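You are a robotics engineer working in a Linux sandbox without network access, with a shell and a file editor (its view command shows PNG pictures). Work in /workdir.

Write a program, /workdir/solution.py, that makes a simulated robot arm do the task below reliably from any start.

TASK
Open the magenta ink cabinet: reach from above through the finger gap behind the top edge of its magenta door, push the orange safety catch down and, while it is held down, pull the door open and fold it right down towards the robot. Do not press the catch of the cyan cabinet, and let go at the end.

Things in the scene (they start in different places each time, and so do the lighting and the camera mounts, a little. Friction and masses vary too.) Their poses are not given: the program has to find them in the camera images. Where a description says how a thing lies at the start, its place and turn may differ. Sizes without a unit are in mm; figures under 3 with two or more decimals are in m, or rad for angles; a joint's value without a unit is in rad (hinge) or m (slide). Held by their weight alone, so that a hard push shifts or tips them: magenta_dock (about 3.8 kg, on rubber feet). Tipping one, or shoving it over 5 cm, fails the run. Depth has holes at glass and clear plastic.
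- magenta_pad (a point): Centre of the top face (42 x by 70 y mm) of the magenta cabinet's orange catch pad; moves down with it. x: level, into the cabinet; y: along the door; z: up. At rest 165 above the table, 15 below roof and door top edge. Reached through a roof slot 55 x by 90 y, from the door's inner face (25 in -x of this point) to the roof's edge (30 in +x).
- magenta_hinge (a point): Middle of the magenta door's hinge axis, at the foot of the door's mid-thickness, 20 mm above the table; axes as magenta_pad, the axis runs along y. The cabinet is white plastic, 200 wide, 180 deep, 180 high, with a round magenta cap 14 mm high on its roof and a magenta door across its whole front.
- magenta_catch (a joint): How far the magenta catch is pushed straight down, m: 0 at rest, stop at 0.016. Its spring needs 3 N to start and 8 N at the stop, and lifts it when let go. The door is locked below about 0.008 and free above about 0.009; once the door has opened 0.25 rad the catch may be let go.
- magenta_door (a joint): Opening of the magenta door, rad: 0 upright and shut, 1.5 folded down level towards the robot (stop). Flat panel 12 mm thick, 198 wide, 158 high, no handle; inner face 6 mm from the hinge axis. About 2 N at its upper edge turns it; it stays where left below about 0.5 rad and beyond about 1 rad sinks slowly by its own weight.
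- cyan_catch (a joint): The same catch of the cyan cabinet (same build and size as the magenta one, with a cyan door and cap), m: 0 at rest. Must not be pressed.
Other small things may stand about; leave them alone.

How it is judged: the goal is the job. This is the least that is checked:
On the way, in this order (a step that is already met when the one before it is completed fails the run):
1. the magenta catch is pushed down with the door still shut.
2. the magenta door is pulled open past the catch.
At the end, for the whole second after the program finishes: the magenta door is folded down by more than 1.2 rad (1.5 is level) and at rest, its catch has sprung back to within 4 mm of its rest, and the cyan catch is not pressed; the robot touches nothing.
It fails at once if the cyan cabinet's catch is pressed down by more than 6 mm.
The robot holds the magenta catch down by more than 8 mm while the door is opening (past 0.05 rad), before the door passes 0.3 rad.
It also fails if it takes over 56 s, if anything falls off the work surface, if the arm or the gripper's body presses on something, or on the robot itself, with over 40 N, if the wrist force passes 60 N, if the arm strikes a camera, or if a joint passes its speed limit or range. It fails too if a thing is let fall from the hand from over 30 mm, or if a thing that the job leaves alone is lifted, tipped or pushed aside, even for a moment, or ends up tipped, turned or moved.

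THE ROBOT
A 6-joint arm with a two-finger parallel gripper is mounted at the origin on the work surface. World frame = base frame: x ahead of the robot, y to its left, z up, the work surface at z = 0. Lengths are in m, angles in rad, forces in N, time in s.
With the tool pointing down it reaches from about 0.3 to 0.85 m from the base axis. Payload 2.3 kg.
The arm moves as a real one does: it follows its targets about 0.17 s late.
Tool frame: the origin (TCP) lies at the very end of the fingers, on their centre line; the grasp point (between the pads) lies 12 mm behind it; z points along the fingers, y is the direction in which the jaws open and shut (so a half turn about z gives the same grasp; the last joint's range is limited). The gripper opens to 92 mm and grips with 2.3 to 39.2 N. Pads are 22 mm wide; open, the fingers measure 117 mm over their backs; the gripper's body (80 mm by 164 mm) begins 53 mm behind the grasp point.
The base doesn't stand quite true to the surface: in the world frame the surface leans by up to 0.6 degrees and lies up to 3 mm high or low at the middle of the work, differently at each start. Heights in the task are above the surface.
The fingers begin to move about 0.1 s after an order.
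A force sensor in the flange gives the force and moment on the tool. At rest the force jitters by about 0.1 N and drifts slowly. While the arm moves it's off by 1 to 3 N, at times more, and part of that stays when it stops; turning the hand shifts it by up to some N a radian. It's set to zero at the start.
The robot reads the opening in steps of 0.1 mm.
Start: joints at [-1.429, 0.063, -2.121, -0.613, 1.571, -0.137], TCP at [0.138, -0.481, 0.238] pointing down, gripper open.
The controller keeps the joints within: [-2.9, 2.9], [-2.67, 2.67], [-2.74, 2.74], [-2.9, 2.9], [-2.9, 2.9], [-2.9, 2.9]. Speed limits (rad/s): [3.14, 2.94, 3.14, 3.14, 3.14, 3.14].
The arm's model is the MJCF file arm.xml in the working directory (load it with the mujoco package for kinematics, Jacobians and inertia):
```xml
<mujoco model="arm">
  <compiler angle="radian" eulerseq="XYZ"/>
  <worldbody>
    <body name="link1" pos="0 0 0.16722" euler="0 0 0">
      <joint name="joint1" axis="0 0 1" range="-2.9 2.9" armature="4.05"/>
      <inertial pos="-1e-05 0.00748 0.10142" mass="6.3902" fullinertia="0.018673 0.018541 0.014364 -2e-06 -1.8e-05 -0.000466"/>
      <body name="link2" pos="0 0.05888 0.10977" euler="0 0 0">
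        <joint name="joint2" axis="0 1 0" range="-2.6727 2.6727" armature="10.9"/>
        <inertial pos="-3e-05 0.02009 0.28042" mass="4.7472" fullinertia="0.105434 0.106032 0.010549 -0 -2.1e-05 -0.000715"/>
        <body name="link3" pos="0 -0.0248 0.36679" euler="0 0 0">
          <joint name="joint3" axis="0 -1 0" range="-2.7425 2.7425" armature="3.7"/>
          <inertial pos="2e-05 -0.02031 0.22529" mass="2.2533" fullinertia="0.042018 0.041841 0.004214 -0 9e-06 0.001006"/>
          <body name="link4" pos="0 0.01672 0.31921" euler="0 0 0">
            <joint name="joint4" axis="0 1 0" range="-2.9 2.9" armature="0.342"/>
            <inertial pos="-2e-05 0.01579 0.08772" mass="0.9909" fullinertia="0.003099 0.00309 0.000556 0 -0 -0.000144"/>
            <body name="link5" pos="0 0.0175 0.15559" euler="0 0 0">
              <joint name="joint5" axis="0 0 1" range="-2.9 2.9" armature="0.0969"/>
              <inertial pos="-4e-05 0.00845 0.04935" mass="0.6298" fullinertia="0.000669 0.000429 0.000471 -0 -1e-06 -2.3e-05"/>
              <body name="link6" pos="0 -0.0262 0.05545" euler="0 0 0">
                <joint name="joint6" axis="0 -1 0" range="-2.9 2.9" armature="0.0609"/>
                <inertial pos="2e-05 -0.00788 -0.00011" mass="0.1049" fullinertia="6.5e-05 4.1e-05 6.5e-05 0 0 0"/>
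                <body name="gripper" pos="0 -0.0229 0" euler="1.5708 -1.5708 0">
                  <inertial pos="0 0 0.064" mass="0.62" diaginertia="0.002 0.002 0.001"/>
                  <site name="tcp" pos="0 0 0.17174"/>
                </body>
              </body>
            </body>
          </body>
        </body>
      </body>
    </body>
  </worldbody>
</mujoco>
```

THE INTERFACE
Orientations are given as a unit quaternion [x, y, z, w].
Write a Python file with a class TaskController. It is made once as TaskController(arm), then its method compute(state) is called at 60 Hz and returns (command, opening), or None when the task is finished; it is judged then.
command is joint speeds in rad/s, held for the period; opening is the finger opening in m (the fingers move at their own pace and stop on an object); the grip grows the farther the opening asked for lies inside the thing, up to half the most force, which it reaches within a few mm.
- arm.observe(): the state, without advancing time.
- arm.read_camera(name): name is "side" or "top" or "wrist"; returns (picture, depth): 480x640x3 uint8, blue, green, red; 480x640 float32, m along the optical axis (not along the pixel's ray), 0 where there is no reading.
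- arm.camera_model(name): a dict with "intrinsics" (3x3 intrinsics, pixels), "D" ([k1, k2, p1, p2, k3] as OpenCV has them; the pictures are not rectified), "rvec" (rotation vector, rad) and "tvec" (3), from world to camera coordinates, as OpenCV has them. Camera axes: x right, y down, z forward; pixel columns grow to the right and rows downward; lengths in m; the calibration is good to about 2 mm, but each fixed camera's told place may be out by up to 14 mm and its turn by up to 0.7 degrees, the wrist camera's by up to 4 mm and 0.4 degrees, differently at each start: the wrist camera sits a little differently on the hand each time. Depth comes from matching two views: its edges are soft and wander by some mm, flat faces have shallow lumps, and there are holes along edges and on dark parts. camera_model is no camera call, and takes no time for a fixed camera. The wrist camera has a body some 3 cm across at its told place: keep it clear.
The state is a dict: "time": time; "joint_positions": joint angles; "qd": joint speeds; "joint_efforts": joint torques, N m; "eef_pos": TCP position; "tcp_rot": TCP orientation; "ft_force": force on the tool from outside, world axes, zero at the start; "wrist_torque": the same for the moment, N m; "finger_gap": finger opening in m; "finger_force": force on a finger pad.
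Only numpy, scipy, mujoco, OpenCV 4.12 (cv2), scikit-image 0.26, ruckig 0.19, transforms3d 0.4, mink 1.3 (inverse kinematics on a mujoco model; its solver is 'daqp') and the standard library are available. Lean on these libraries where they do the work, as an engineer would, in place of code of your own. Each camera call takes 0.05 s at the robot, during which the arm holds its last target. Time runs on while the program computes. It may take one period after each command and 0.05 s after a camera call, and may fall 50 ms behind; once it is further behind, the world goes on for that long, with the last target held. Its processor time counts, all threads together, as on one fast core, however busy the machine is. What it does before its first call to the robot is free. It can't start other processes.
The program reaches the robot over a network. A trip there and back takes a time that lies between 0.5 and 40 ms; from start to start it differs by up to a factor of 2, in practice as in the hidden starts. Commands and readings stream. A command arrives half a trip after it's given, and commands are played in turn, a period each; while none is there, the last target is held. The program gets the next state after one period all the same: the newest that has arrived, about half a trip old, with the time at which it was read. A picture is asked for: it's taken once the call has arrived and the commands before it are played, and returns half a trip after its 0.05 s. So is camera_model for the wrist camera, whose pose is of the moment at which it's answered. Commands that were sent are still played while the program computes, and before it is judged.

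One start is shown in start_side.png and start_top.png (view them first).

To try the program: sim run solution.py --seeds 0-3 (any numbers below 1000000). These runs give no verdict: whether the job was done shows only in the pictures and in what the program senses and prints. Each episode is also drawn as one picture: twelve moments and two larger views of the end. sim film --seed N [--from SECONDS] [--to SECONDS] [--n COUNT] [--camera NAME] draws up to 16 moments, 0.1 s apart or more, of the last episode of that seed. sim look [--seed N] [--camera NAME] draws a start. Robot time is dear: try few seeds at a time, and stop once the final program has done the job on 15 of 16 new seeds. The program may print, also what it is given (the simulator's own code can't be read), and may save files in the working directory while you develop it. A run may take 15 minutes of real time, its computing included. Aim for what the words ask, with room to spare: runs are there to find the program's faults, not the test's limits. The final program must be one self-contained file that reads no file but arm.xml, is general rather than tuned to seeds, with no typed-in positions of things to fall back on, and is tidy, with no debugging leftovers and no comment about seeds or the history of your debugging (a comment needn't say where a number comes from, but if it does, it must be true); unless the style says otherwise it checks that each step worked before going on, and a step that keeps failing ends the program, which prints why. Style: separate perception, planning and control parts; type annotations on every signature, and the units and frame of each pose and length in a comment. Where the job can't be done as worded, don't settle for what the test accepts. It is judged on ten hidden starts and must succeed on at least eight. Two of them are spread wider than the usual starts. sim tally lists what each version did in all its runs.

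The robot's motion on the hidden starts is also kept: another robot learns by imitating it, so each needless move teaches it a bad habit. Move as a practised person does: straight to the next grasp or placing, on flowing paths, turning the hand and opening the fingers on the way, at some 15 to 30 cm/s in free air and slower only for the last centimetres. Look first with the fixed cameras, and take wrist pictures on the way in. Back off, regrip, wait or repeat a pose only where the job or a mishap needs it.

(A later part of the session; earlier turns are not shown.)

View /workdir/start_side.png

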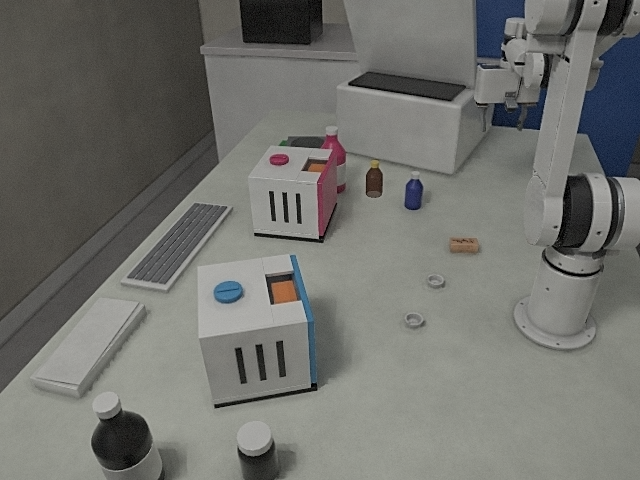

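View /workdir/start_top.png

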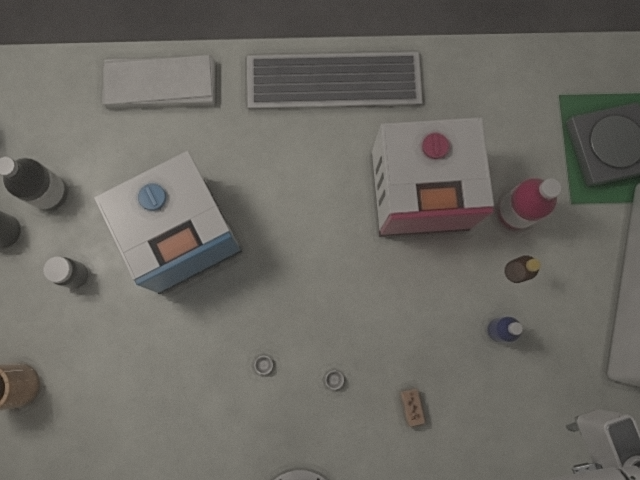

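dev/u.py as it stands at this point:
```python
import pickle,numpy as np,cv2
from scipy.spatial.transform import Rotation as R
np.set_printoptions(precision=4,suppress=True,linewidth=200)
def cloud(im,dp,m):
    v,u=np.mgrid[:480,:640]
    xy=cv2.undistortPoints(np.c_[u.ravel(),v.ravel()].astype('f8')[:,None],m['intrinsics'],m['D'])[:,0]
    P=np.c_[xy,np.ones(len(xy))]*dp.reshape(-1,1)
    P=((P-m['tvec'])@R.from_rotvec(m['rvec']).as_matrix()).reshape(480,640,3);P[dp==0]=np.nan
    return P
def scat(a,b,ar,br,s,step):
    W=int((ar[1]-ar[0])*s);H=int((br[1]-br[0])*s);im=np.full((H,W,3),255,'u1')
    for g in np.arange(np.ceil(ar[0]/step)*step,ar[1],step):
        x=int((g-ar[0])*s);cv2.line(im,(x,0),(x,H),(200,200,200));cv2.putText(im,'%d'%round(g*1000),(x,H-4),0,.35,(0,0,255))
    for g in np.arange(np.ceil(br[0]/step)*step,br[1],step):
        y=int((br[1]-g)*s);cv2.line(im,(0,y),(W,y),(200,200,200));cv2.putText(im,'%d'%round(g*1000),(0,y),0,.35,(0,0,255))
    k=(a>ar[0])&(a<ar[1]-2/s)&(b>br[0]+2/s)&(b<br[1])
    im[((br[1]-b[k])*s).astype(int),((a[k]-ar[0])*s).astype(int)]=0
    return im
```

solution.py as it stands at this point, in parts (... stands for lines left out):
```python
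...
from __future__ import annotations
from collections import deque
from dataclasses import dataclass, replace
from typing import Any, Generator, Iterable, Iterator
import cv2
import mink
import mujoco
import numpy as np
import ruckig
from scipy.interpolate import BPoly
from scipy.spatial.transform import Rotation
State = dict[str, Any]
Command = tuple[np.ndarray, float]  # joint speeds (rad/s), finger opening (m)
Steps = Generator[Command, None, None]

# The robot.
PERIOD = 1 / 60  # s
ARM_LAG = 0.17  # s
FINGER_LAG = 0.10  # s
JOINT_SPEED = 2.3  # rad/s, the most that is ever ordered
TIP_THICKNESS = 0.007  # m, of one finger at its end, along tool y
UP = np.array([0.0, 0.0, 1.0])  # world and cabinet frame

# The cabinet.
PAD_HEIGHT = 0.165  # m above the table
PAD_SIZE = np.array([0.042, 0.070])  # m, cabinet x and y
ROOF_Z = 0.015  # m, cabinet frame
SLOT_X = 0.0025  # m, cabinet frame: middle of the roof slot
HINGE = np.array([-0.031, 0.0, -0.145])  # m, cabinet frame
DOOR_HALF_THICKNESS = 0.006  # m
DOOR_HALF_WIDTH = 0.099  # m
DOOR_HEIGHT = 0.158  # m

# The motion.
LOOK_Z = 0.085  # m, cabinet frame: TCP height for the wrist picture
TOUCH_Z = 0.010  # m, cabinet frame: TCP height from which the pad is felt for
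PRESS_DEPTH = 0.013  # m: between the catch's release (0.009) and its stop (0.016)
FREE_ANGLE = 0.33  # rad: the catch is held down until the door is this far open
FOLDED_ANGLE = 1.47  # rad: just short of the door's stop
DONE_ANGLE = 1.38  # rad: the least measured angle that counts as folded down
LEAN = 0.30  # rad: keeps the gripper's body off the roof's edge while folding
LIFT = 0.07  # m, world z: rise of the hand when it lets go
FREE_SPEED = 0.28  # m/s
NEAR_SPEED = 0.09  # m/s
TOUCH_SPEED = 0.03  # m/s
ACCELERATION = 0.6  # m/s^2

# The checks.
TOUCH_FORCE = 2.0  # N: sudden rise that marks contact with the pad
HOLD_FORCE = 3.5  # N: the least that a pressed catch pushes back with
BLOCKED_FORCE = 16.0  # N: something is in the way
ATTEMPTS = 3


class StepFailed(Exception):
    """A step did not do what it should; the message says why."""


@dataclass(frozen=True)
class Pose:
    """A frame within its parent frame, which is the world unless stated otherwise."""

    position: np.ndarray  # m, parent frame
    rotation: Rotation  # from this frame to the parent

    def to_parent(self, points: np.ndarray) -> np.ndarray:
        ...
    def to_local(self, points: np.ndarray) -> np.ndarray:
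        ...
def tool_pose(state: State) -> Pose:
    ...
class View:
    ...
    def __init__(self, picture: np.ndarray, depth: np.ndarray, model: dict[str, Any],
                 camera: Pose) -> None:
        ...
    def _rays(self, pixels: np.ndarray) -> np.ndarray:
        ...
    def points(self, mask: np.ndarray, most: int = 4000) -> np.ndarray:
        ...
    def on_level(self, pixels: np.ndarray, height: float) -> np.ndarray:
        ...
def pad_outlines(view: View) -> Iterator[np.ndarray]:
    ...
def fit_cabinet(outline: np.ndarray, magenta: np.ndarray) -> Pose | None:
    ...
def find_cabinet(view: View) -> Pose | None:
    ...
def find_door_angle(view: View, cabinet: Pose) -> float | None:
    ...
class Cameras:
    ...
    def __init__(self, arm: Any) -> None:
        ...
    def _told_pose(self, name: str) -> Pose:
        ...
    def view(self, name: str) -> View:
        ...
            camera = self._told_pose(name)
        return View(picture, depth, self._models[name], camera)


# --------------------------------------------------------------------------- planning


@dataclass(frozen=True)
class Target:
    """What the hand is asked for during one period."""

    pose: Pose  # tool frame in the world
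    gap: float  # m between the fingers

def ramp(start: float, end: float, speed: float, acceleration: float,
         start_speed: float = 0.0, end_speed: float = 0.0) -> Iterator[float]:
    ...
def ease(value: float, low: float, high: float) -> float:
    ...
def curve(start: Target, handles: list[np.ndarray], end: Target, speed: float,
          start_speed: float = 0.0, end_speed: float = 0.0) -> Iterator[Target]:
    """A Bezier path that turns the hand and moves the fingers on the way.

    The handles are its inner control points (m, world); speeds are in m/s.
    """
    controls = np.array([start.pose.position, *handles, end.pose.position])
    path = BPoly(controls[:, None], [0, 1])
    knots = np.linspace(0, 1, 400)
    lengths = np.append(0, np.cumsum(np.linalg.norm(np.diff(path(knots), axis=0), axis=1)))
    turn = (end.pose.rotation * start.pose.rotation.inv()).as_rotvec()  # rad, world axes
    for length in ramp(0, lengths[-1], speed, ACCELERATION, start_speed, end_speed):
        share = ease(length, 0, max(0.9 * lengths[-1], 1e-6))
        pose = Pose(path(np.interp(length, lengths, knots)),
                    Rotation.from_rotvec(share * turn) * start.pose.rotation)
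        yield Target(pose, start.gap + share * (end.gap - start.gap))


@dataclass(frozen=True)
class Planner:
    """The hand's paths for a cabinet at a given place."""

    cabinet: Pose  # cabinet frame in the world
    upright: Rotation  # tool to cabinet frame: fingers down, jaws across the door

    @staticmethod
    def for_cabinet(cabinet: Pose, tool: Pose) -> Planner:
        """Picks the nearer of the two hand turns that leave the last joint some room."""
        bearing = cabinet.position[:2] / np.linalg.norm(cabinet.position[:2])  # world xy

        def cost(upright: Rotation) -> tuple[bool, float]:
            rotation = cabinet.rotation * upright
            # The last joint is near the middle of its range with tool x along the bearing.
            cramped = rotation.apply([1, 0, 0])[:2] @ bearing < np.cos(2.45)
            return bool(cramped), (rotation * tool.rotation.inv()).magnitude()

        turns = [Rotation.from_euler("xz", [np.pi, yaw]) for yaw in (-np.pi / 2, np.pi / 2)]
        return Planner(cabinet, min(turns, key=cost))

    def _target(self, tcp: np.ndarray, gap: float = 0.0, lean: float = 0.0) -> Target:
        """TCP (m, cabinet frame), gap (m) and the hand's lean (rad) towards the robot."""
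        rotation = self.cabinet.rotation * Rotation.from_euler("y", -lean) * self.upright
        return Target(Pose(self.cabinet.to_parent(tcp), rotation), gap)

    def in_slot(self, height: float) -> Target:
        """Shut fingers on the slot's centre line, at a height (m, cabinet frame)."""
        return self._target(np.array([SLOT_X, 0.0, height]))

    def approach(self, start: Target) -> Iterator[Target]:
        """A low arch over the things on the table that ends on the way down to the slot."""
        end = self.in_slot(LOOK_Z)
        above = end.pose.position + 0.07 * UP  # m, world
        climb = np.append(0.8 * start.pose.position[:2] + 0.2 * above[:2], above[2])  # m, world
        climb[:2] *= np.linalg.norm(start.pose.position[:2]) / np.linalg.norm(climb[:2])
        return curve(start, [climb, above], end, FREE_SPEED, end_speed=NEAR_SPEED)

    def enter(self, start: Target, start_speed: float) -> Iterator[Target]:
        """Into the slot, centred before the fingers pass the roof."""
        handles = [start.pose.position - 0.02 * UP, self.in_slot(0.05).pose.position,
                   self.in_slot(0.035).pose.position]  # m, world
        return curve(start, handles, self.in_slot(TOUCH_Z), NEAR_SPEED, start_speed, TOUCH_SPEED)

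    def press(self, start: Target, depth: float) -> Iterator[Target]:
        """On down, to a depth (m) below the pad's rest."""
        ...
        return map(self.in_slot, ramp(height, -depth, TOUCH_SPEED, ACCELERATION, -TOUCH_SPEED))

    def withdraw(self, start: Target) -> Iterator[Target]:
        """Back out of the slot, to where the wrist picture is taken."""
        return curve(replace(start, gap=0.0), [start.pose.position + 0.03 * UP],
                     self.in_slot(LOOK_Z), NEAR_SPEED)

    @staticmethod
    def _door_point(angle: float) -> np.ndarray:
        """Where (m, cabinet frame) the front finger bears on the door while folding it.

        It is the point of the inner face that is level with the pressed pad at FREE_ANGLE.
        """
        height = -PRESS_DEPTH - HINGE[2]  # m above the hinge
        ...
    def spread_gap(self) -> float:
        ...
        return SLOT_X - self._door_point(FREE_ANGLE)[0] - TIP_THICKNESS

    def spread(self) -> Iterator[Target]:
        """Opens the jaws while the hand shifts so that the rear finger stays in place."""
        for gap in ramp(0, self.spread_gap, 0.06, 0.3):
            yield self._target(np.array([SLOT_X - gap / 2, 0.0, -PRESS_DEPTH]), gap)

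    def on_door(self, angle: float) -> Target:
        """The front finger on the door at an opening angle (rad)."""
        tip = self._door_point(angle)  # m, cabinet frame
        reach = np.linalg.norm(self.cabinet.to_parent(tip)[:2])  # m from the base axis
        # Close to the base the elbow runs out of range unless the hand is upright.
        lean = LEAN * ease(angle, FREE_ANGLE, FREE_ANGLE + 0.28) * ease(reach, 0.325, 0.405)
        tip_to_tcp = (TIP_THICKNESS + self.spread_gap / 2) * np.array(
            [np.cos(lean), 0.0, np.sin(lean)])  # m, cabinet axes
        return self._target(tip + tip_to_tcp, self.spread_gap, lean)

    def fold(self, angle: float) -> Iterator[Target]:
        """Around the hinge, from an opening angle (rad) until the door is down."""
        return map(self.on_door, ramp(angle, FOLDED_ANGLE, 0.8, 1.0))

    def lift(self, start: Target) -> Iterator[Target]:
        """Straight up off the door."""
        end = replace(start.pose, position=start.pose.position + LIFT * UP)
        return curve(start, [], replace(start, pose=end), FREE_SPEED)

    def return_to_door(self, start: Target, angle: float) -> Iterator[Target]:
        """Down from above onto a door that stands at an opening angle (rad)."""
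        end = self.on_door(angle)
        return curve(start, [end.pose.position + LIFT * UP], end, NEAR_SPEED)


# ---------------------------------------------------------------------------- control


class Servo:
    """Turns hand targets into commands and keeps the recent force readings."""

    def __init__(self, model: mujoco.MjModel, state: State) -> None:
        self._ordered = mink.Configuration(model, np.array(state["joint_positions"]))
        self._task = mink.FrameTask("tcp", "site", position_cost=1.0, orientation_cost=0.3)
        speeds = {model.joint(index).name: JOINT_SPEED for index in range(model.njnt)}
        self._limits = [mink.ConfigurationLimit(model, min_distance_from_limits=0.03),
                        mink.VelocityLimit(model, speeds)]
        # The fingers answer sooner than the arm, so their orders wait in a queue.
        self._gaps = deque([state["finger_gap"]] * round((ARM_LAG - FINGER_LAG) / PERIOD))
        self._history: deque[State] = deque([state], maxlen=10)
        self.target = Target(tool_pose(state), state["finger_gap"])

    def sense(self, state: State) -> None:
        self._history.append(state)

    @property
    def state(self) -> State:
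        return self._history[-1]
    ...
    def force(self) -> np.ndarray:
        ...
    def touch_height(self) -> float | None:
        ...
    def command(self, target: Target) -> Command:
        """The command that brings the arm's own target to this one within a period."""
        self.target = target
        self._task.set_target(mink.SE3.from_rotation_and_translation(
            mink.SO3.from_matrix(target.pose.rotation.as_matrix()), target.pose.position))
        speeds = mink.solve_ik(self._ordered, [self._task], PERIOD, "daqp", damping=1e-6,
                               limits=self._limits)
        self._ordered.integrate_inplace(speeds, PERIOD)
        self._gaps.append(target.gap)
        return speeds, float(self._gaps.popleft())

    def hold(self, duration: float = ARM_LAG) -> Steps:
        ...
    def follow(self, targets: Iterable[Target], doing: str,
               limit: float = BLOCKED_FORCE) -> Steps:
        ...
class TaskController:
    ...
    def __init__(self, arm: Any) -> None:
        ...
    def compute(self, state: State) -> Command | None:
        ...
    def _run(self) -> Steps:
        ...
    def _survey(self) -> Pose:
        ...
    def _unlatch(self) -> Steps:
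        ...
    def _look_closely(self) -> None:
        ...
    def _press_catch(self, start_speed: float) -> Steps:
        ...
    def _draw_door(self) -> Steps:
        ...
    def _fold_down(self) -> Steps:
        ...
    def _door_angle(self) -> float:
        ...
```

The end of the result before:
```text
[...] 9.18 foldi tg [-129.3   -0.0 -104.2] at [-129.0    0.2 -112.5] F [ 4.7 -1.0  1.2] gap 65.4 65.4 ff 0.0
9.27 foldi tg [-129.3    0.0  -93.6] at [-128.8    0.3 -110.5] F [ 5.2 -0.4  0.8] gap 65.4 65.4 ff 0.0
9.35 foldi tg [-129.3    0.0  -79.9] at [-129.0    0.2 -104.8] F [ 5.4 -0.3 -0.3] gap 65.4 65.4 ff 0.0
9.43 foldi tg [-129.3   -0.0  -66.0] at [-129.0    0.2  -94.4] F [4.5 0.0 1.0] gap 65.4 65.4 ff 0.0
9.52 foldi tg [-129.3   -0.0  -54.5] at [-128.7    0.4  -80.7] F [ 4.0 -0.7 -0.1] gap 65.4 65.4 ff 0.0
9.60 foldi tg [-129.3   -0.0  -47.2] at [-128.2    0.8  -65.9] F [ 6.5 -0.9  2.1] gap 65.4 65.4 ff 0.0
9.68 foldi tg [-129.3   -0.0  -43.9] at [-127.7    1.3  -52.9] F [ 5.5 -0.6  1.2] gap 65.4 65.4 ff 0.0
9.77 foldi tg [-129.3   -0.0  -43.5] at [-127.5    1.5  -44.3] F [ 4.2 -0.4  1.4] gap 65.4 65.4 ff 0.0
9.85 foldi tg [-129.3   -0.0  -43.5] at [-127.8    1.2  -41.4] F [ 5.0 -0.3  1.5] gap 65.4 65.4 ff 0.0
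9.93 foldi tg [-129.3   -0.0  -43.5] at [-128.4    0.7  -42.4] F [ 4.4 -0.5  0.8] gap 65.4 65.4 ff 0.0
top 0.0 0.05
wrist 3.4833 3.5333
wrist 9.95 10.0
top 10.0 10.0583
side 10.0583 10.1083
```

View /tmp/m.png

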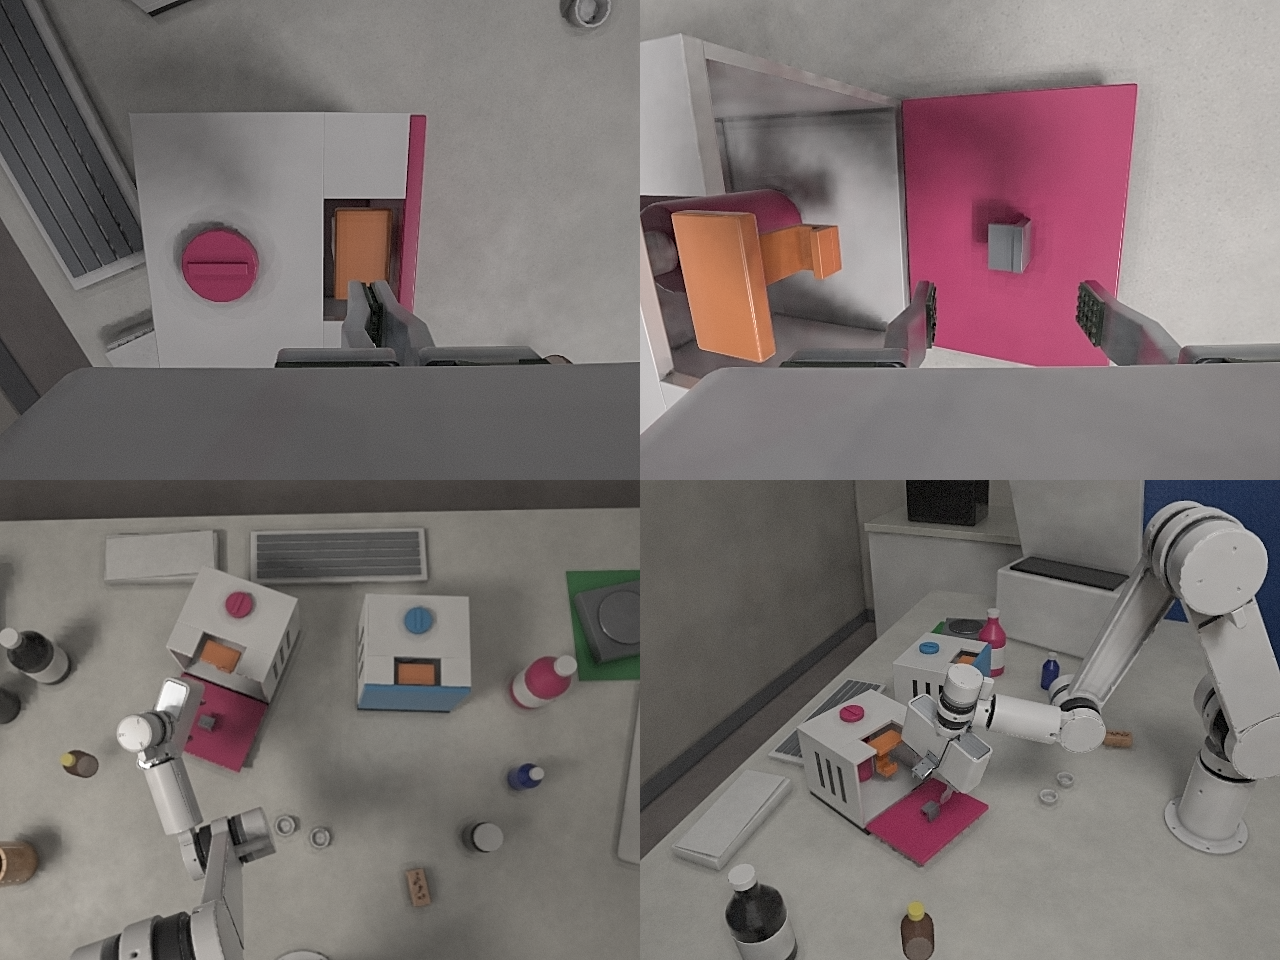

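```bash
cd /workdir; cat > dev/h.py <<'E'
import sys
from u import *
L=pickle.load(open(f'data/r{sys.argv[1]}.pkl','rb'));c,y=L['cab'][-1];Rz=R.from_euler('z',y).inv()
out=[]
for v in (L['views'][1],L['views'][-3]):
    m=dict(L['models']['wrist'],rvec=np.zeros(3),tvec=np.zeros(3));P=cloud(*v[1],m).reshape(-1,3);P=P[np.isfinite(P[:,0])]
    P=R.from_quat(L['mount'][1]).apply(P)+L['mount'][0];P=R.from_quat(v[3]['tcp_rot']).apply(P)+v[3]['eef_pos'];P=Rz.apply(P-c)
    k=abs(P[:,1])<.04;a=scat(P[k,0],P[k,2],(-.21,.09),(-.17,.06),3000,.01)
    k=((P[:,2]>-.118)&(P[:,2]<-.06))|(abs(P[:,2]-.005)<.02);b=scat(P[k,0],P[k,1],(-.21,.09),(-.115,.115),3000,.01)
    out.append(np.vstack([a,b]))
cv2.imwrite('/tmp/m.png',np.hstack(out))
E
python dev/h.py 0
```

View /tmp/m.png

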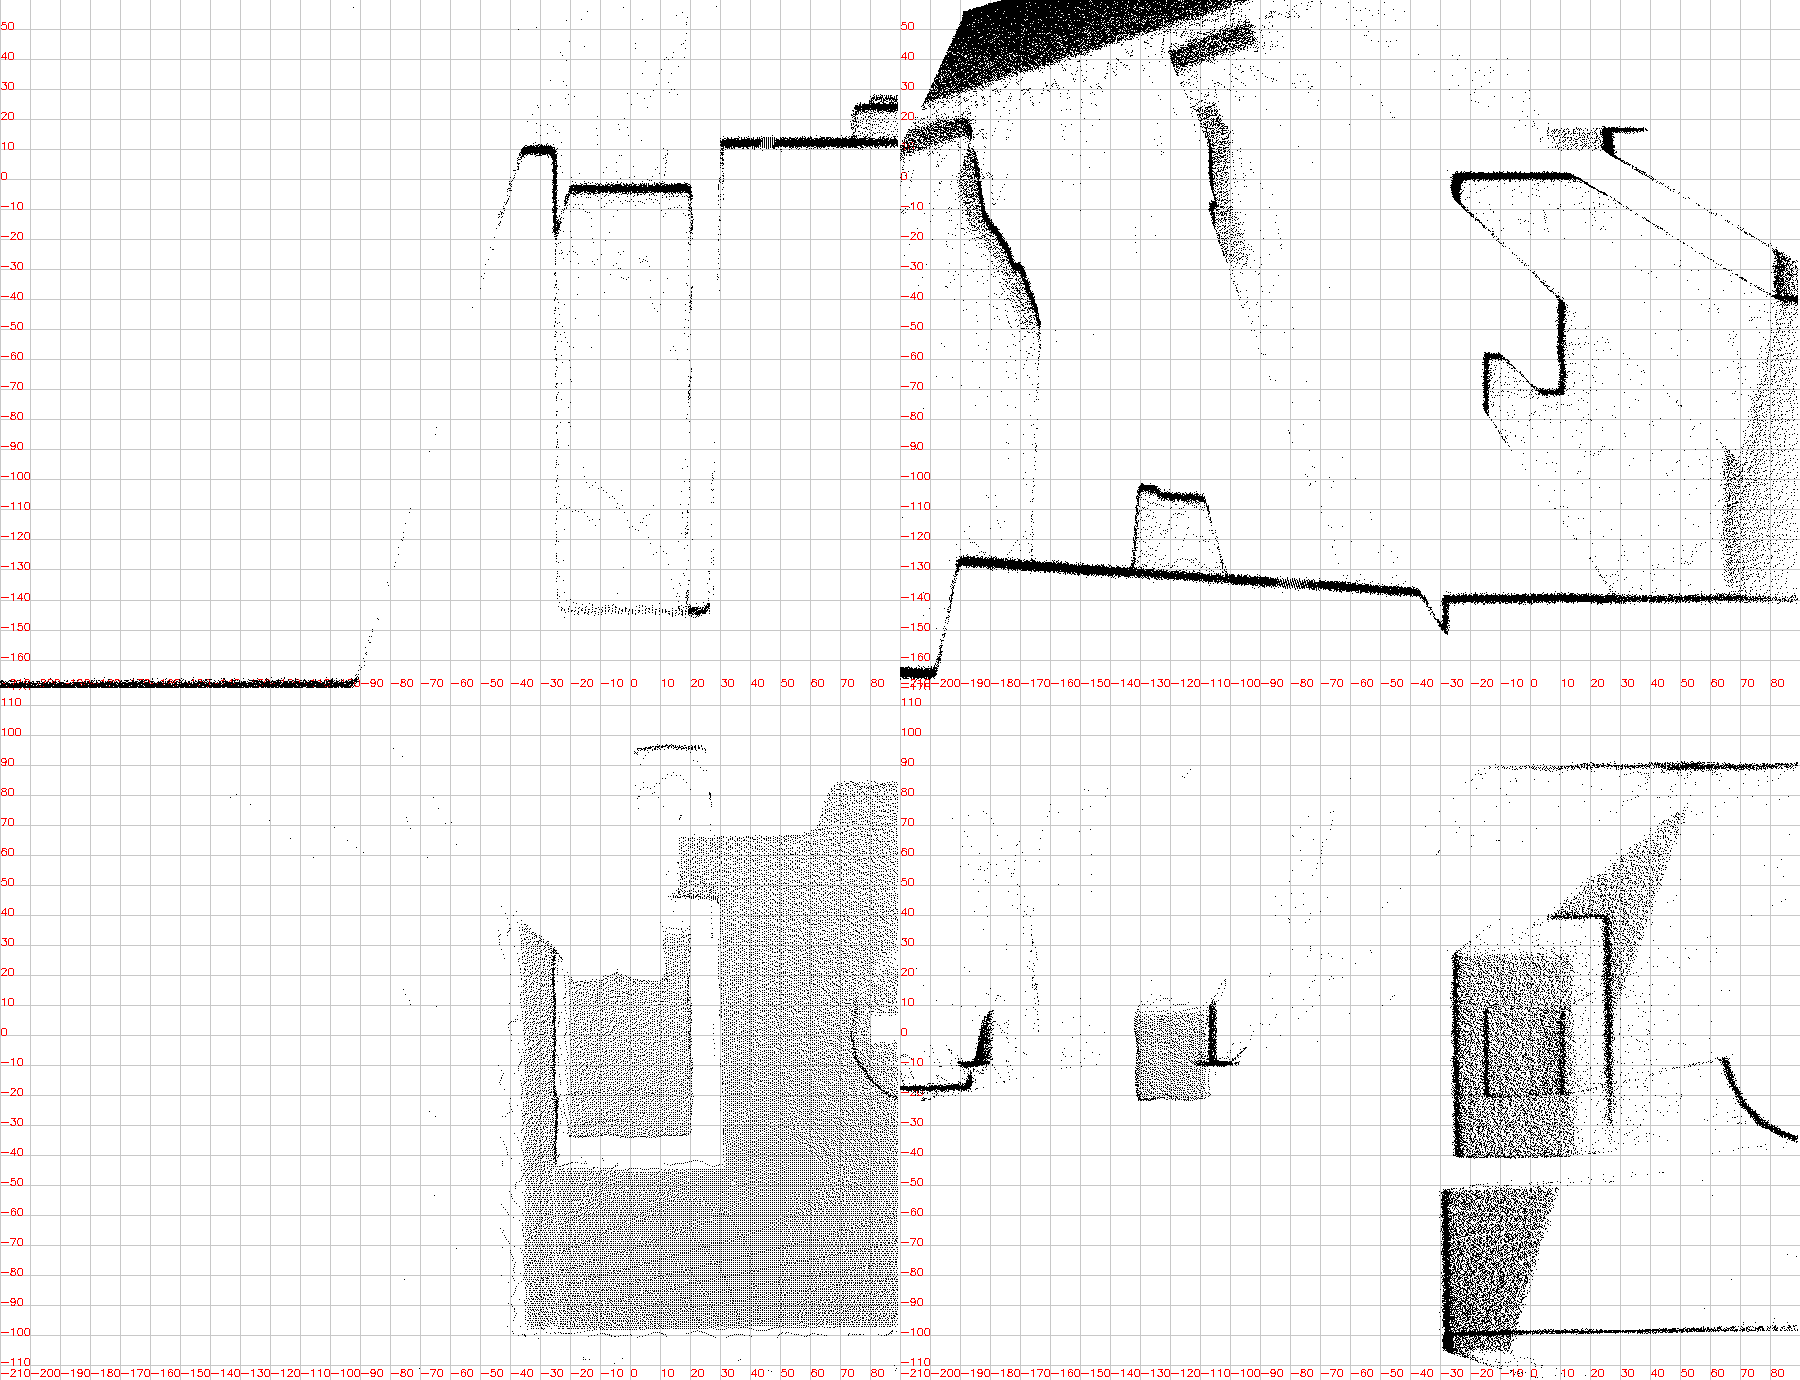

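```bash
cd /workdir; for s in $(seq 100 139); do sim look --seed $s --camera top; done > /tmp/looks.txt; cat > dev/dist.py <<'E'
import sys;sys.path.insert(0,'.')
from u import *
import solution as S
m=pickle.load(open('data/s5.pkl','rb'))['top'][2];r=R.from_rotvec(m['rvec']).inv();T=[]
for s,l in enumerate(open('/tmp/looks.txt')):
    im=cv2.imread(l.split()[-1]);v=S.View(im,None,m,S.Pose(-r.apply(m['tvec']),r))
    t=cv2.resize(im[40:400],(320,180));cv2.putText(t,str(100+s),(140,170),0,.6,(0,255,255),2);T.append(t)
    for c in cv2.findContours(v.orange,0,1)[0]:
        if cv2.contourArea(c)>350:
            p=v.on_level(c[:,0],.165).mean(0);u=c[:,0].mean(0).astype(int)
            if abs(p[1])<.45 and (v.magenta[u[1]-25:u[1]+25,u[0]-25:u[0]+25]>0).sum()>100:print(100+s,p[:2].round(3),'r %.3f'%np.hypot(*p[:2]))
cv2.imwrite('/tmp/m.png',np.vstack([np.hstack(T[i:i+5]) for i in range(0,40,5)]))
E
python dev/dist.py
```

View /tmp/m.png

```text
100 [0.661 0.228] r 0.700
101 [ 0.497 -0.278] r 0.569
102 [0.479 0.185] r 0.514
103 [ 0.58  -0.339] r 0.672
104 [0.618 0.188] r 0.646
105 [0.659 0.23 ] r 0.698
106 [ 0.608 -0.271] r 0.666
107 [0.581 0.24 ] r 0.629
108 [0.681 0.198] r 0.709
109 [ 0.53  -0.295] r 0.606
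110 [ 0.518 -0.153] r 0.540
111 [0.467 0.041] r 0.468
112 [0.642 0.225] r 0.681
113 [0.486 0.187] r 0.521
114 [ 0.534 -0.197] r 0.569
115 [ 0.478 -0.336] r 0.584
116 [0.648 0.282] r 0.707
117 [0.579 0.103] r 0.588
118 [ 0.66  -0.175] r 0.683
119 [0.575 0.213] r 0.613
120 [0.676 0.225] r 0.712
121 [0.557 0.258] r 0.614
122 [0.635 0.057] r 0.638
123 [ 0.523 -0.275] r 0.590
124 [ 0.546 -0.167] r 0.571
125 [0.649 0.16 ] r 0.668
126 [0.502 0.255] r 0.563
127 [0.575 0.204] r 0.611
128 [ 0.629 -0.153] r 0.648
129 [ 0.644 -0.169] r 0.665
130 [ 0.571 -0.119] r 0.583
131 [0.598 0.138] r 0.614
132 [ 0.654 -0.2  ] r 0.684
133 [0.583 0.206] r 0.619
134 [ 0.477 -0.249] r 0.538
135 [0.64  0.188] r 0.667
136 [0.49  0.127] r 0.506
137 [0.681 0.059] r 0.684
138 [0.634 0.15 ] r 0.651
139 [0.505 0.1  ] r 0.515
```

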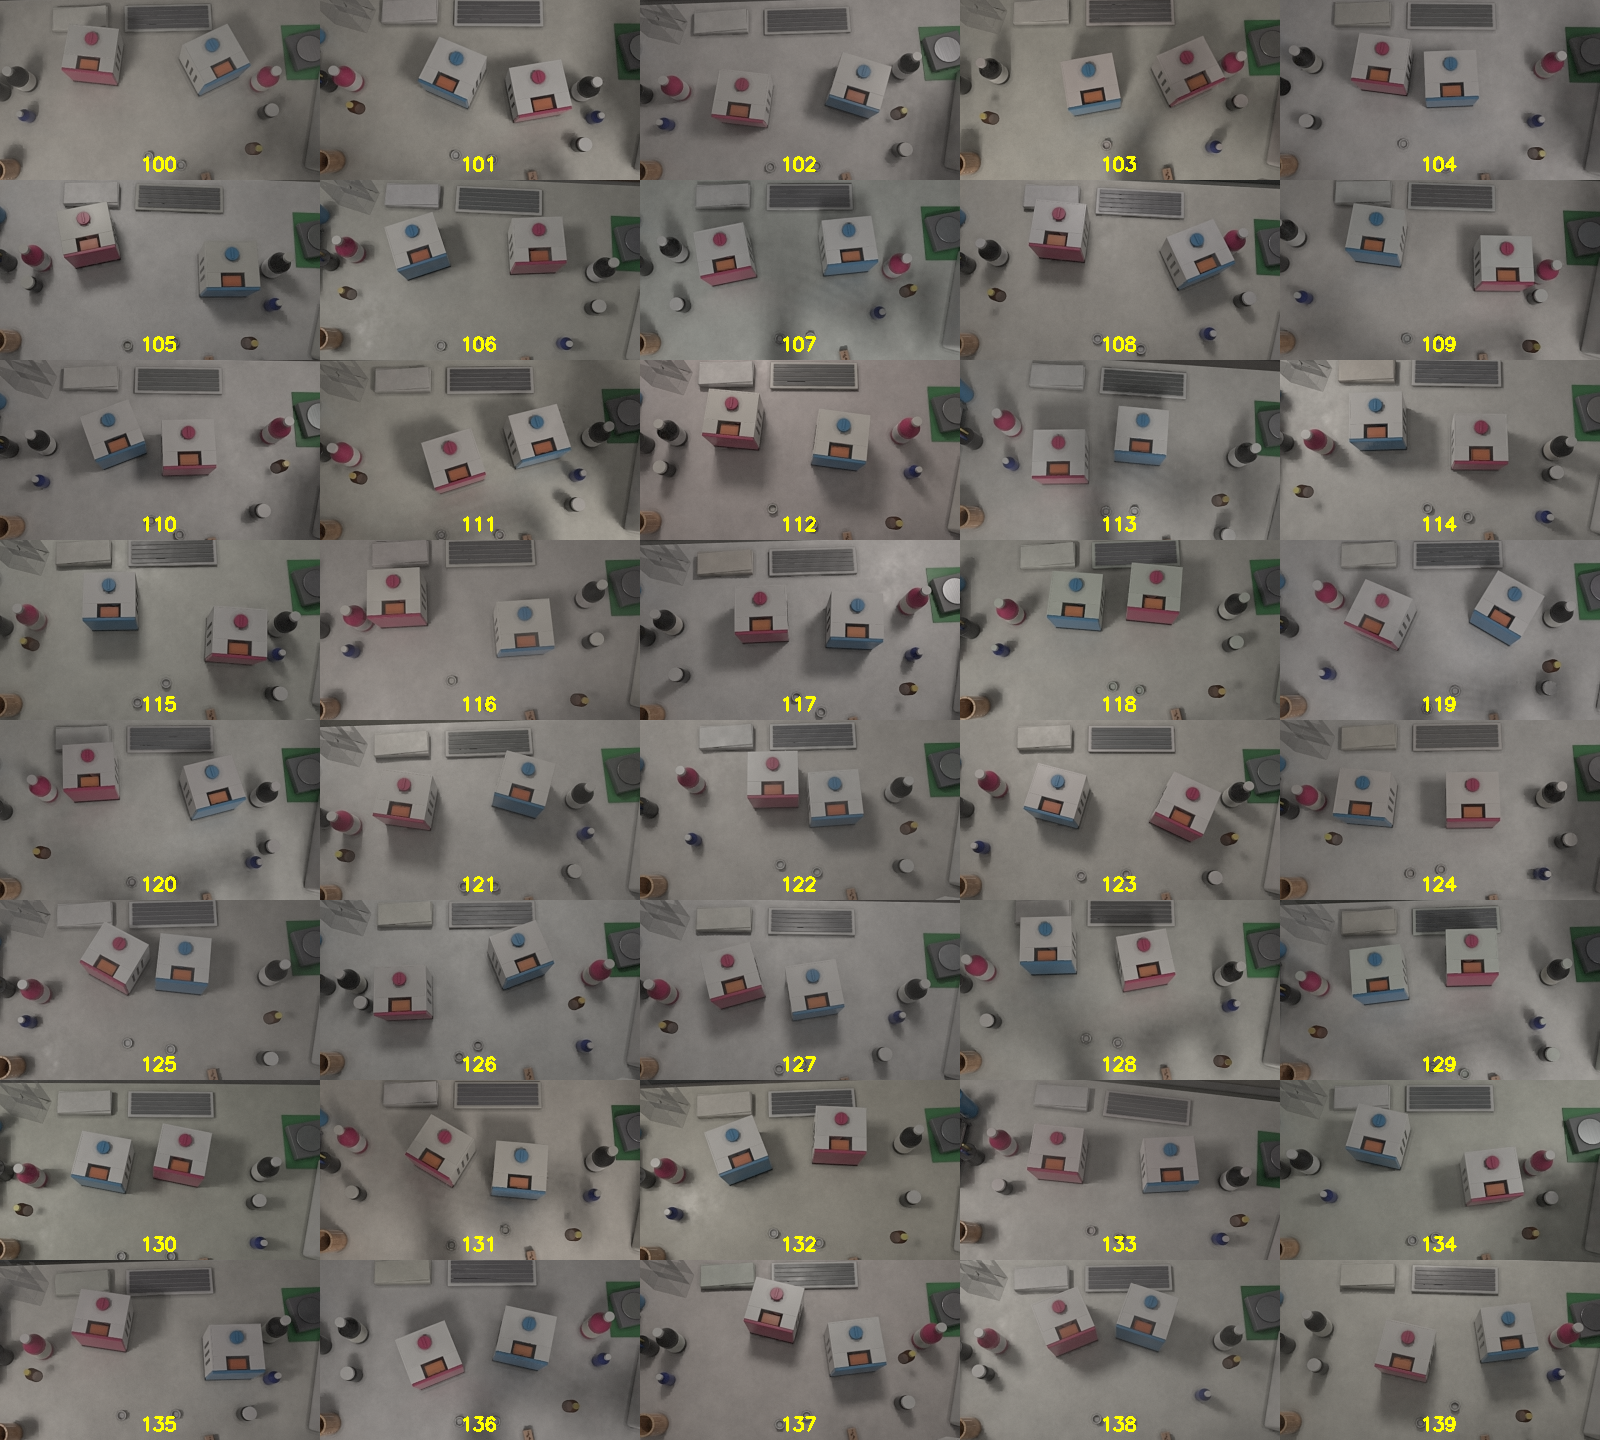

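```bash
cd /workdir; python - <<'E'
s=open('solution.py').read()
def between(a,b,new):
    global s
    i=s.index(a);j=s.index(b,i);s=s[:i]+new+s[j:]
def rep(a,b):
    global s
    assert a in s,a
    s=s.replace(a,b)
rep("FINGER_LAG = 0.10  # s\n","")
rep("TIP_THICKNESS =","ELBOW_FOLD = 2.66  # rad, the tightest bend of the third joint that is planned\nTIP_THICKNESS =")
between("PRESS_DEPTH = ","LIFT =",'''PRESS_DEPTH = 0.015  # m, ordered; the arm gives by some 2 mm under the catch's spring
FREE_ANGLE = 0.33  # rad: the catch is held down until the door is this far open
SPREAD_ANGLE = 0.42  # rad: up to here it is the spreading fingers that move the door
FOLDED_ANGLE = 1.45  # rad: just short of the door's stop
DONE_ANGLE = 1.40  # rad: the least measured angle that counts as folded down
LEAN = 0.28  # rad: keeps the gripper's body off the roof's edge while folding
SWING_ROLL = 0.65  # rad about cabinet x: the hand's sideways tilt at full swing
SWING_SHIFT = 0.07  # m, cabinet y: the fingers' shift along the door at full swing
''')
rep("ACCELERATION = 0.6  # m/s^2\n","ACCELERATION = 0.6  # m/s^2\nDRAW_SPEED = 0.45  # rad/s of the door while the fingers spread\nFOLD_SPEED = 0.9  # rad/s of the door after that\nDOOR_ACCELERATION = 1.8  # rad/s^2\n")
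rep("LOOK_Z = 0.085","LOOK_Z = 0.075")
rep("TOUCH_Z = 0.010","TOUCH_Z = 0.009")
between("@dataclass(frozen=True)\nclass Planner","@dataclass(frozen=True)\nclass Planner",'''class Kinematics:
    """Joint angles that follow a sequence of tool poses within the arm's limits."""

    def __init__(self, model: mujoco.MjModel, joints: np.ndarray) -> None:
        self._configuration = mink.Configuration(model, np.array(joints))
        self._task = mink.FrameTask("tcp", "site", position_cost=1.0, orientation_cost=0.3)
        speeds = {model.joint(index).name: JOINT_SPEED for index in range(model.njnt)}
        self._limits = [mink.ConfigurationLimit(model, min_distance_from_limits=0.03),
                        mink.VelocityLimit(model, speeds)]

    def step(self, pose: Pose, duration: float) -> np.ndarray:
        """Moves towards a tool pose (world) for a time (s); returns the speeds (rad/s)."""
        self._task.set_target(mink.SE3.from_rotation_and_translation(
            mink.SO3.from_matrix(pose.rotation.as_matrix()), pose.position))
        speeds = mink.solve_ik(self._configuration, [self._task], duration, "daqp",
                               damping=1e-6, limits=self._limits)
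        self._configuration.integrate_inplace(speeds, duration)
        return speeds

    def elbow_at(self, pose: Pose) -> float:
        """Moves to a tool pose (world); returns how far the elbow is bent there (rad)."""
        for _ in range(4):
            self.step(pose, 1.0)
        return abs(self._configuration.q[2])


''')
rep("jaws across the door\n\n    @static","jaws across the door\n    swing: float = 0.0  # -1 to 1: how far the wrist swings towards cabinet +y while folding\n\n    @static")
between("    def approach(","    def enter(",'''    def approach(self, start: Target) -> Iterator[Target]:
        """A low arch over the things on the table that ends on the way down to the slot."""
        end = self.in_slot(LOOK_Z)
        above = [end.pose.position + rise * UP for rise in (0.09, 0.045)]  # m, world
        first, last = start.pose.position[:2], end.pose.position[:2]  # m, world xy
        ahead = 0.75 * first + 0.25 * last  # m, world xy
        # The climb keeps its distance from the base.
        climb = np.append(ahead * np.linalg.norm(first) / np.linalg.norm(ahead), above[0][2])
        return curve(start, [climb, *above], end, FREE_SPEED, end_speed=NEAR_SPEED)

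''')
between("    @staticmethod\n    def _door_point","    def lift(",'''    def on_door(self, angle: float) -> Target:
        """The end of the front finger on the door's inner face at an opening angle (rad).

        Up to SPREAD_ANGLE it travels level while the rear finger stays on the pressed pad;
        from there the path rounds into a circle about the hinge.
        """
        spread = -0.025 * np.logaddexp(-angle / 0.025, -SPREAD_ANGLE / 0.025)  # rad, soft minimum
        height = -PRESS_DEPTH - HINGE[2]  # m above the hinge
        level = np.array([DOOR_HALF_THICKNESS / np.cos(spread) - height * np.tan(spread),
                          0.0, height])  # m from the hinge, cabinet axes
        gap = max(SLOT_X - HINGE[0] - level[0] - TIP_THICKNESS, 0.0)  # m
        tip = HINGE + Rotation.from_euler("y", spread - angle).apply(level)  # m, cabinet frame

        swing = self.swing * ease(angle, 0.5, 1.1)
        tip[1] = SWING_SHIFT * swing
        # A wrist that is short of room also drops the lean once the body is past the roof.
        straighten = min(5 * abs(self.swing), 1.0) * ease(angle, 0.95, 1.55)
        lean = LEAN * (ease(angle, FREE_ANGLE, 0.6) - straighten)  # rad
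        tilt = Rotation.from_euler("yx", [-lean, -SWING_ROLL * swing])
        return self._target(tip + tilt.apply([TIP_THICKNESS + gap / 2, 0.0, 0.0]), tilt, gap)

    def with_elbow_room(self, kinematics: Kinematics) -> Planner:
        """This plan with the least swing that keeps the elbow in range near the base."""
        for swing in sorted(np.linspace(-1, 1, 21), key=abs):
            plan = replace(self, swing=swing)
            if all(kinematics.elbow_at(plan.on_door(angle).pose) < ELBOW_FOLD
                   for angle in np.linspace(0.85, FOLDED_ANGLE, 4)):
                return plan
        raise StepFailed("the cabinet stands too close to the base to fold its door down")

    def draw(self) -> Iterator[Target]:
        """From shut fingers on the pressed pad until the door is past the catch."""
        x, _, z = np.array([SLOT_X - TIP_THICKNESS, 0.0, -PRESS_DEPTH]) - HINGE  # m, cabinet axes
        shut = np.arcsin(DOOR_HALF_THICKNESS / np.hypot(x, z)) - np.arctan2(x, z)  # rad
        return map(self.on_door,
                   ramp(shut, FREE_ANGLE, DRAW_SPEED, DOOR_ACCELERATION, end_speed=DRAW_SPEED))

    def fold(self, angle: float, start_speed: float) -> Iterator[Target]:
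        """From an opening angle (rad) and speed (rad/s) until the door is down."""
        speed = FOLD_SPEED + abs(self.swing) * (DRAW_SPEED - FOLD_SPEED)  # rad/s
        return map(self.on_door, ramp(angle, FOLDED_ANGLE, speed, DOOR_ACCELERATION, start_speed))

''')
between("    def _target(","    def approach(",'''    def _target(self, tcp: np.ndarray, tilt: Rotation, gap: float) -> Target:
        """From the TCP (m) and the hand's tilt, both in the cabinet frame, and the gap (m)."""
        rotation = self.cabinet.rotation * tilt * self.upright
        return Target(Pose(self.cabinet.to_parent(tcp), rotation), gap)

    def in_slot(self, height: float) -> Target:
        """Shut fingers on the slot's centre line, at a height (m, cabinet frame)."""
        return self._target(np.array([SLOT_X, 0.0, height]), Rotation.identity(), 0.0)

''')
between("        self._ordered = mink","        self._history:",'        self._kinematics = Kinematics(model, state["joint_positions"])\n')
between("        self._task.set_target(mink.SE3.from_rotation_and_translation(\n            mink.SO3.from_matrix(target","    def hold",'        return self._kinematics.step(target.pose, PERIOD), float(target.gap)\n\n')
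open('solution.py','w').write(s)
E
cat > dev/off2.py <<'E'
import sys,time;sys.path.insert(0,'.')
from u import *
import solution as S, mujoco
M=mujoco.MjModel.from_xml_path('arm.xml');st=pickle.load(open('data/s0.pkl','rb'))['state']
def grid(a,b,n):return np.stack(np.meshgrid(*[np.linspace(x,y,k) for x,y,k in zip(a,b,n)]),-1).reshape(-1,3)
def box(P,a,b):
    q=np.maximum(np.array(a)-P,P-np.array(b));return (np.linalg.norm(np.maximum(q,0),axis=1)+np.minimum(q.max(1),0)).min()*1e3
body=grid((-.04,-.082,-.17),(.04,.082,-.065),(17,33,4));cam=grid((.052,-.036,-.167),(.082,-.006,-.137),(2,2,2))
for r in(.44,.46,.48,.51,.55,.6):
  for ob in(-.3,-.15,-.05,0,.1,.3):
        az=.2;cab=S.Pose(np.array([r*np.cos(az),r*np.sin(az),.165]),R.from_euler('z',az+ob))
        sv=S.Servo(M,st);p=S.Planner.for_cabinet(cab,sv.target.pose);C=sv._kinematics._configuration;qa=0
        for f in(lambda:p.approach(sv.target),lambda:p.enter(sv.target,.09),lambda:p.press(sv.target,.015)):
            for tg in f():sv.command(tg);qa=max(qa,abs(C.q[2]))
        t=time.time()
        try:p=p.with_elbow_room(S.Kinematics(M,C.q))
        except S.StepFailed:print(r,ob,'none');continue
        t=time.time()-t;Q=[];V=[];E=[];B=[];F=[];H=[];W=[];Dd=[]
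        for f in(p.draw,lambda:p.fold(.33,.45),lambda:p.lift(sv.target)):
            for tg in f():
                V.append(sv.command(tg)[0]);Q.append(C.q);E.append(np.linalg.norm(C.data.site_xpos[0]-tg.pose.position));W.append(np.hypot(*C.data.xpos[4][:2]))
        for a in np.linspace(.5,1.45,40):
            tg=p.on_door(a);L=lambda P:cab.to_local(tg.pose.to_parent(P));b=L(np.vstack([body,cam]));B.append(box(b,(-.025,-.1,-.165),(.15,.1,.015)))
            sg=np.sign(p.upright.apply([0,1,0])[0]);f=L(grid((-.011,sg*tg.gap/2,-.065),(.011,sg*(tg.gap/2+.01),0),(5,3,14)))
            F.append(min(box(f,(-.025,.045,.005),(.15,.1,.015)),box(f,(-.025,-.1,.005),(.15,-.045,.015))))
            dr=lambda P:R.from_euler('y',a).apply(P-S.HINGE);H.append(box(dr(f),(0,-.015,.076),(.034,.015,.1)));Dd.append(box(dr(b),(-.006,-.1,0),(.006,.1,.16)))
        print(r,ob,'swing %.1f ms %d q3 %.2f/%.2f'%(p.swing,t*1e3,qa,np.abs(Q).max(0)[2]),np.abs(V).max(0).round(1),'err%.4f j4 %.3f body %.0f rearfinger-roof %.0f hook %.0f body-door %.0f'%(max(E),min(W),min(B),min(F),min(H),min(Dd)))
E
python dev/off2.py
```

```text
0.44 -0.3 none
0.44 -0.15 none
0.44 -0.05 none
0.44 0 none
0.44 0.1 none
0.44 0.3 swing -0.9 ms 8 q3 2.42/2.71 [0.6 0.6 0.8 1.8 0.6 0.6] err0.0152 j4 0.147 body 15 rearfinger-roof 10 hook 44 body-door 28
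0.46 -0.3 swing 0.9 ms 10 q3 2.36/2.71 [0.6 0.7 0.8 2.1 0.7 0.6] err0.0057 j4 0.157 body 15 rearfinger-roof 10 hook 44 body-door 28
0.46 -0.15 none
0.46 -0.05 none
0.46 0 none
0.46 0.1 none
0.46 0.3 swing -0.8 ms 8 q3 2.36/2.71 [0.6 0.6 0.8 1.9 0.6 0.6] err0.0054 j4 0.152 body 14 rearfinger-roof 12 hook 38 body-door 29
0.48 -0.3 swing 0.7 ms 7 q3 2.30/2.69 [0.6 0.7 0.9 2.3 0.7 0.5] err0.0002 j4 0.167 body 13 rearfinger-roof 14 hook 32 body-door 30
0.48 -0.15 swing 1.0 ms 10 q3 2.30/2.71 [0.7 0.7 0.7 1.9 0.8 0.6] err0.0001 j4 0.161 body 16 rearfinger-roof 9 hook 50 body-door 28
0.48 -0.05 none
0.48 0 none
0.48 0.1 none
0.48 0.3 swing -0.6 ms 7 q3 2.30/2.69 [0.5 0.7 1.  2.2 0.6 0.5] err0.0001 j4 0.163 body 13 rearfinger-roof 16 hook 25 body-door 32
0.51 -0.3 swing 0.3 ms 5 q3 2.21/2.64 [0.4 1.1 1.  2.3 0.4 0.3] err0.0026 j4 0.182 body 17 rearfinger-roof 25 hook 16 body-door 42
0.51 -0.15 swing 0.5 ms 6 q3 2.21/2.65 [0.5 1.  1.  2.3 0.7 0.4] err0.0015 j4 0.179 body 14 rearfinger-roof 19 hook 20 body-door 36
0.51 -0.05 swing 0.8 ms 8 q3 2.21/2.65 [0.6 0.8 0.9 2.1 0.8 0.4] err0.0001 j4 0.179 body 14 rearfinger-roof 12 hook 38 body-door 29
0.51 0 swing -1.0 ms 9 q3 2.21/2.66 [0.6 0.7 0.7 1.7 0.8 0.6] err0.0001 j4 0.173 body 16 rearfinger-roof 9 hook 50 body-door 28
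0.51 0.1 swing -0.7 ms 7 q3 2.21/2.65 [0.6 0.7 0.9 2.2 0.7 0.5] err0.0001 j4 0.177 body 13 rearfinger-roof 14 hook 32 body-door 30
0.51 0.3 swing -0.3 ms 4 q3 2.21/2.65 [0.4 0.8 1.1 2.3 0.6 0.3] err0.0008 j4 0.179 body 17 rearfinger-roof 25 hook 16 body-door 42
0.55 -0.3 swing 0.0 ms 2 q3 2.18/2.67 [0.2 1.  1.1 2.3 0.3 0.1] err0.0028 j4 0.174 body 23 rearfinger-roof 34 hook 15 body-door 46
0.55 -0.15 swing 0.0 ms 2 q3 2.18/2.70 [0.  1.  1.1 2.3 0.  0. ] err0.0035 j4 0.166 body 23 rearfinger-roof 34 hook 15 body-door 46
0.55 -0.05 swing -0.1 ms 4 q3 2.18/2.65 [0.1 1.  1.1 2.3 0.2 0.1] err0.0031 j4 0.180 body 20 rearfinger-roof 32 hook 15 body-door 46
0.55 0 swing -0.1 ms 3 q3 2.18/2.65 [0.2 1.  1.1 2.3 0.2 0.1] err0.0030 j4 0.181 body 20 rearfinger-roof 32 hook 15 body-door 46
0.55 0.1 swing -0.1 ms 3 q3 2.18/2.64 [0.2 0.9 1.1 2.3 0.3 0.2] err0.0025 j4 0.185 body 20 rearfinger-roof 32 hook 15 body-door 46
0.55 0.3 swing 0.0 ms 2 q3 2.18/2.68 [0.4 1.  1.1 2.3 0.6 0.3] err0.0012 j4 0.172 body 23 rearfinger-roof 34 hook 15 body-door 46
0.6 -0.3 swing 0.0 ms 2 q3 2.16/2.51 [0.2 0.8 1.1 2.3 0.3 0.1] err0.0018 j4 0.223 body 23 rearfinger-roof 34 hook 15 body-door 46
0.6 -0.15 swing 0.0 ms 2 q3 2.16/2.54 [0.  0.8 1.1 2.3 0.1 0. ] err0.0024 j4 0.215 body 23 rearfinger-roof 34 hook 15 body-door 46
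0.6 -0.05 swing 0.0 ms 2 q3 2.16/2.55 [0.1 0.8 1.2 2.3 0.1 0. ] err0.0024 j4 0.212 body 23 rearfinger-roof 34 hook 15 body-door 46
0.6 0 swing 0.0 ms 2 q3 2.16/2.55 [0.1 0.8 1.2 2.3 0.2 0.1] err0.0024 j4 0.212 body 23 rearfinger-roof 34 hook 15 body-door 46
0.6 0.1 swing 0.0 ms 2 q3 2.16/2.55 [0.2 0.8 1.2 2.3 0.3 0.1] err0.0020 j4 0.213 body 23 rearfinger-roof 34 hook 15 body-door 46
0.6 0.3 swing 0.0 ms 2 q3 2.16/2.52 [0.3 0.8 1.2 2.3 0.6 0.3] err0.0007 j4 0.221 body 23 rearfinger-roof 34 hook 15 body-door 46
```

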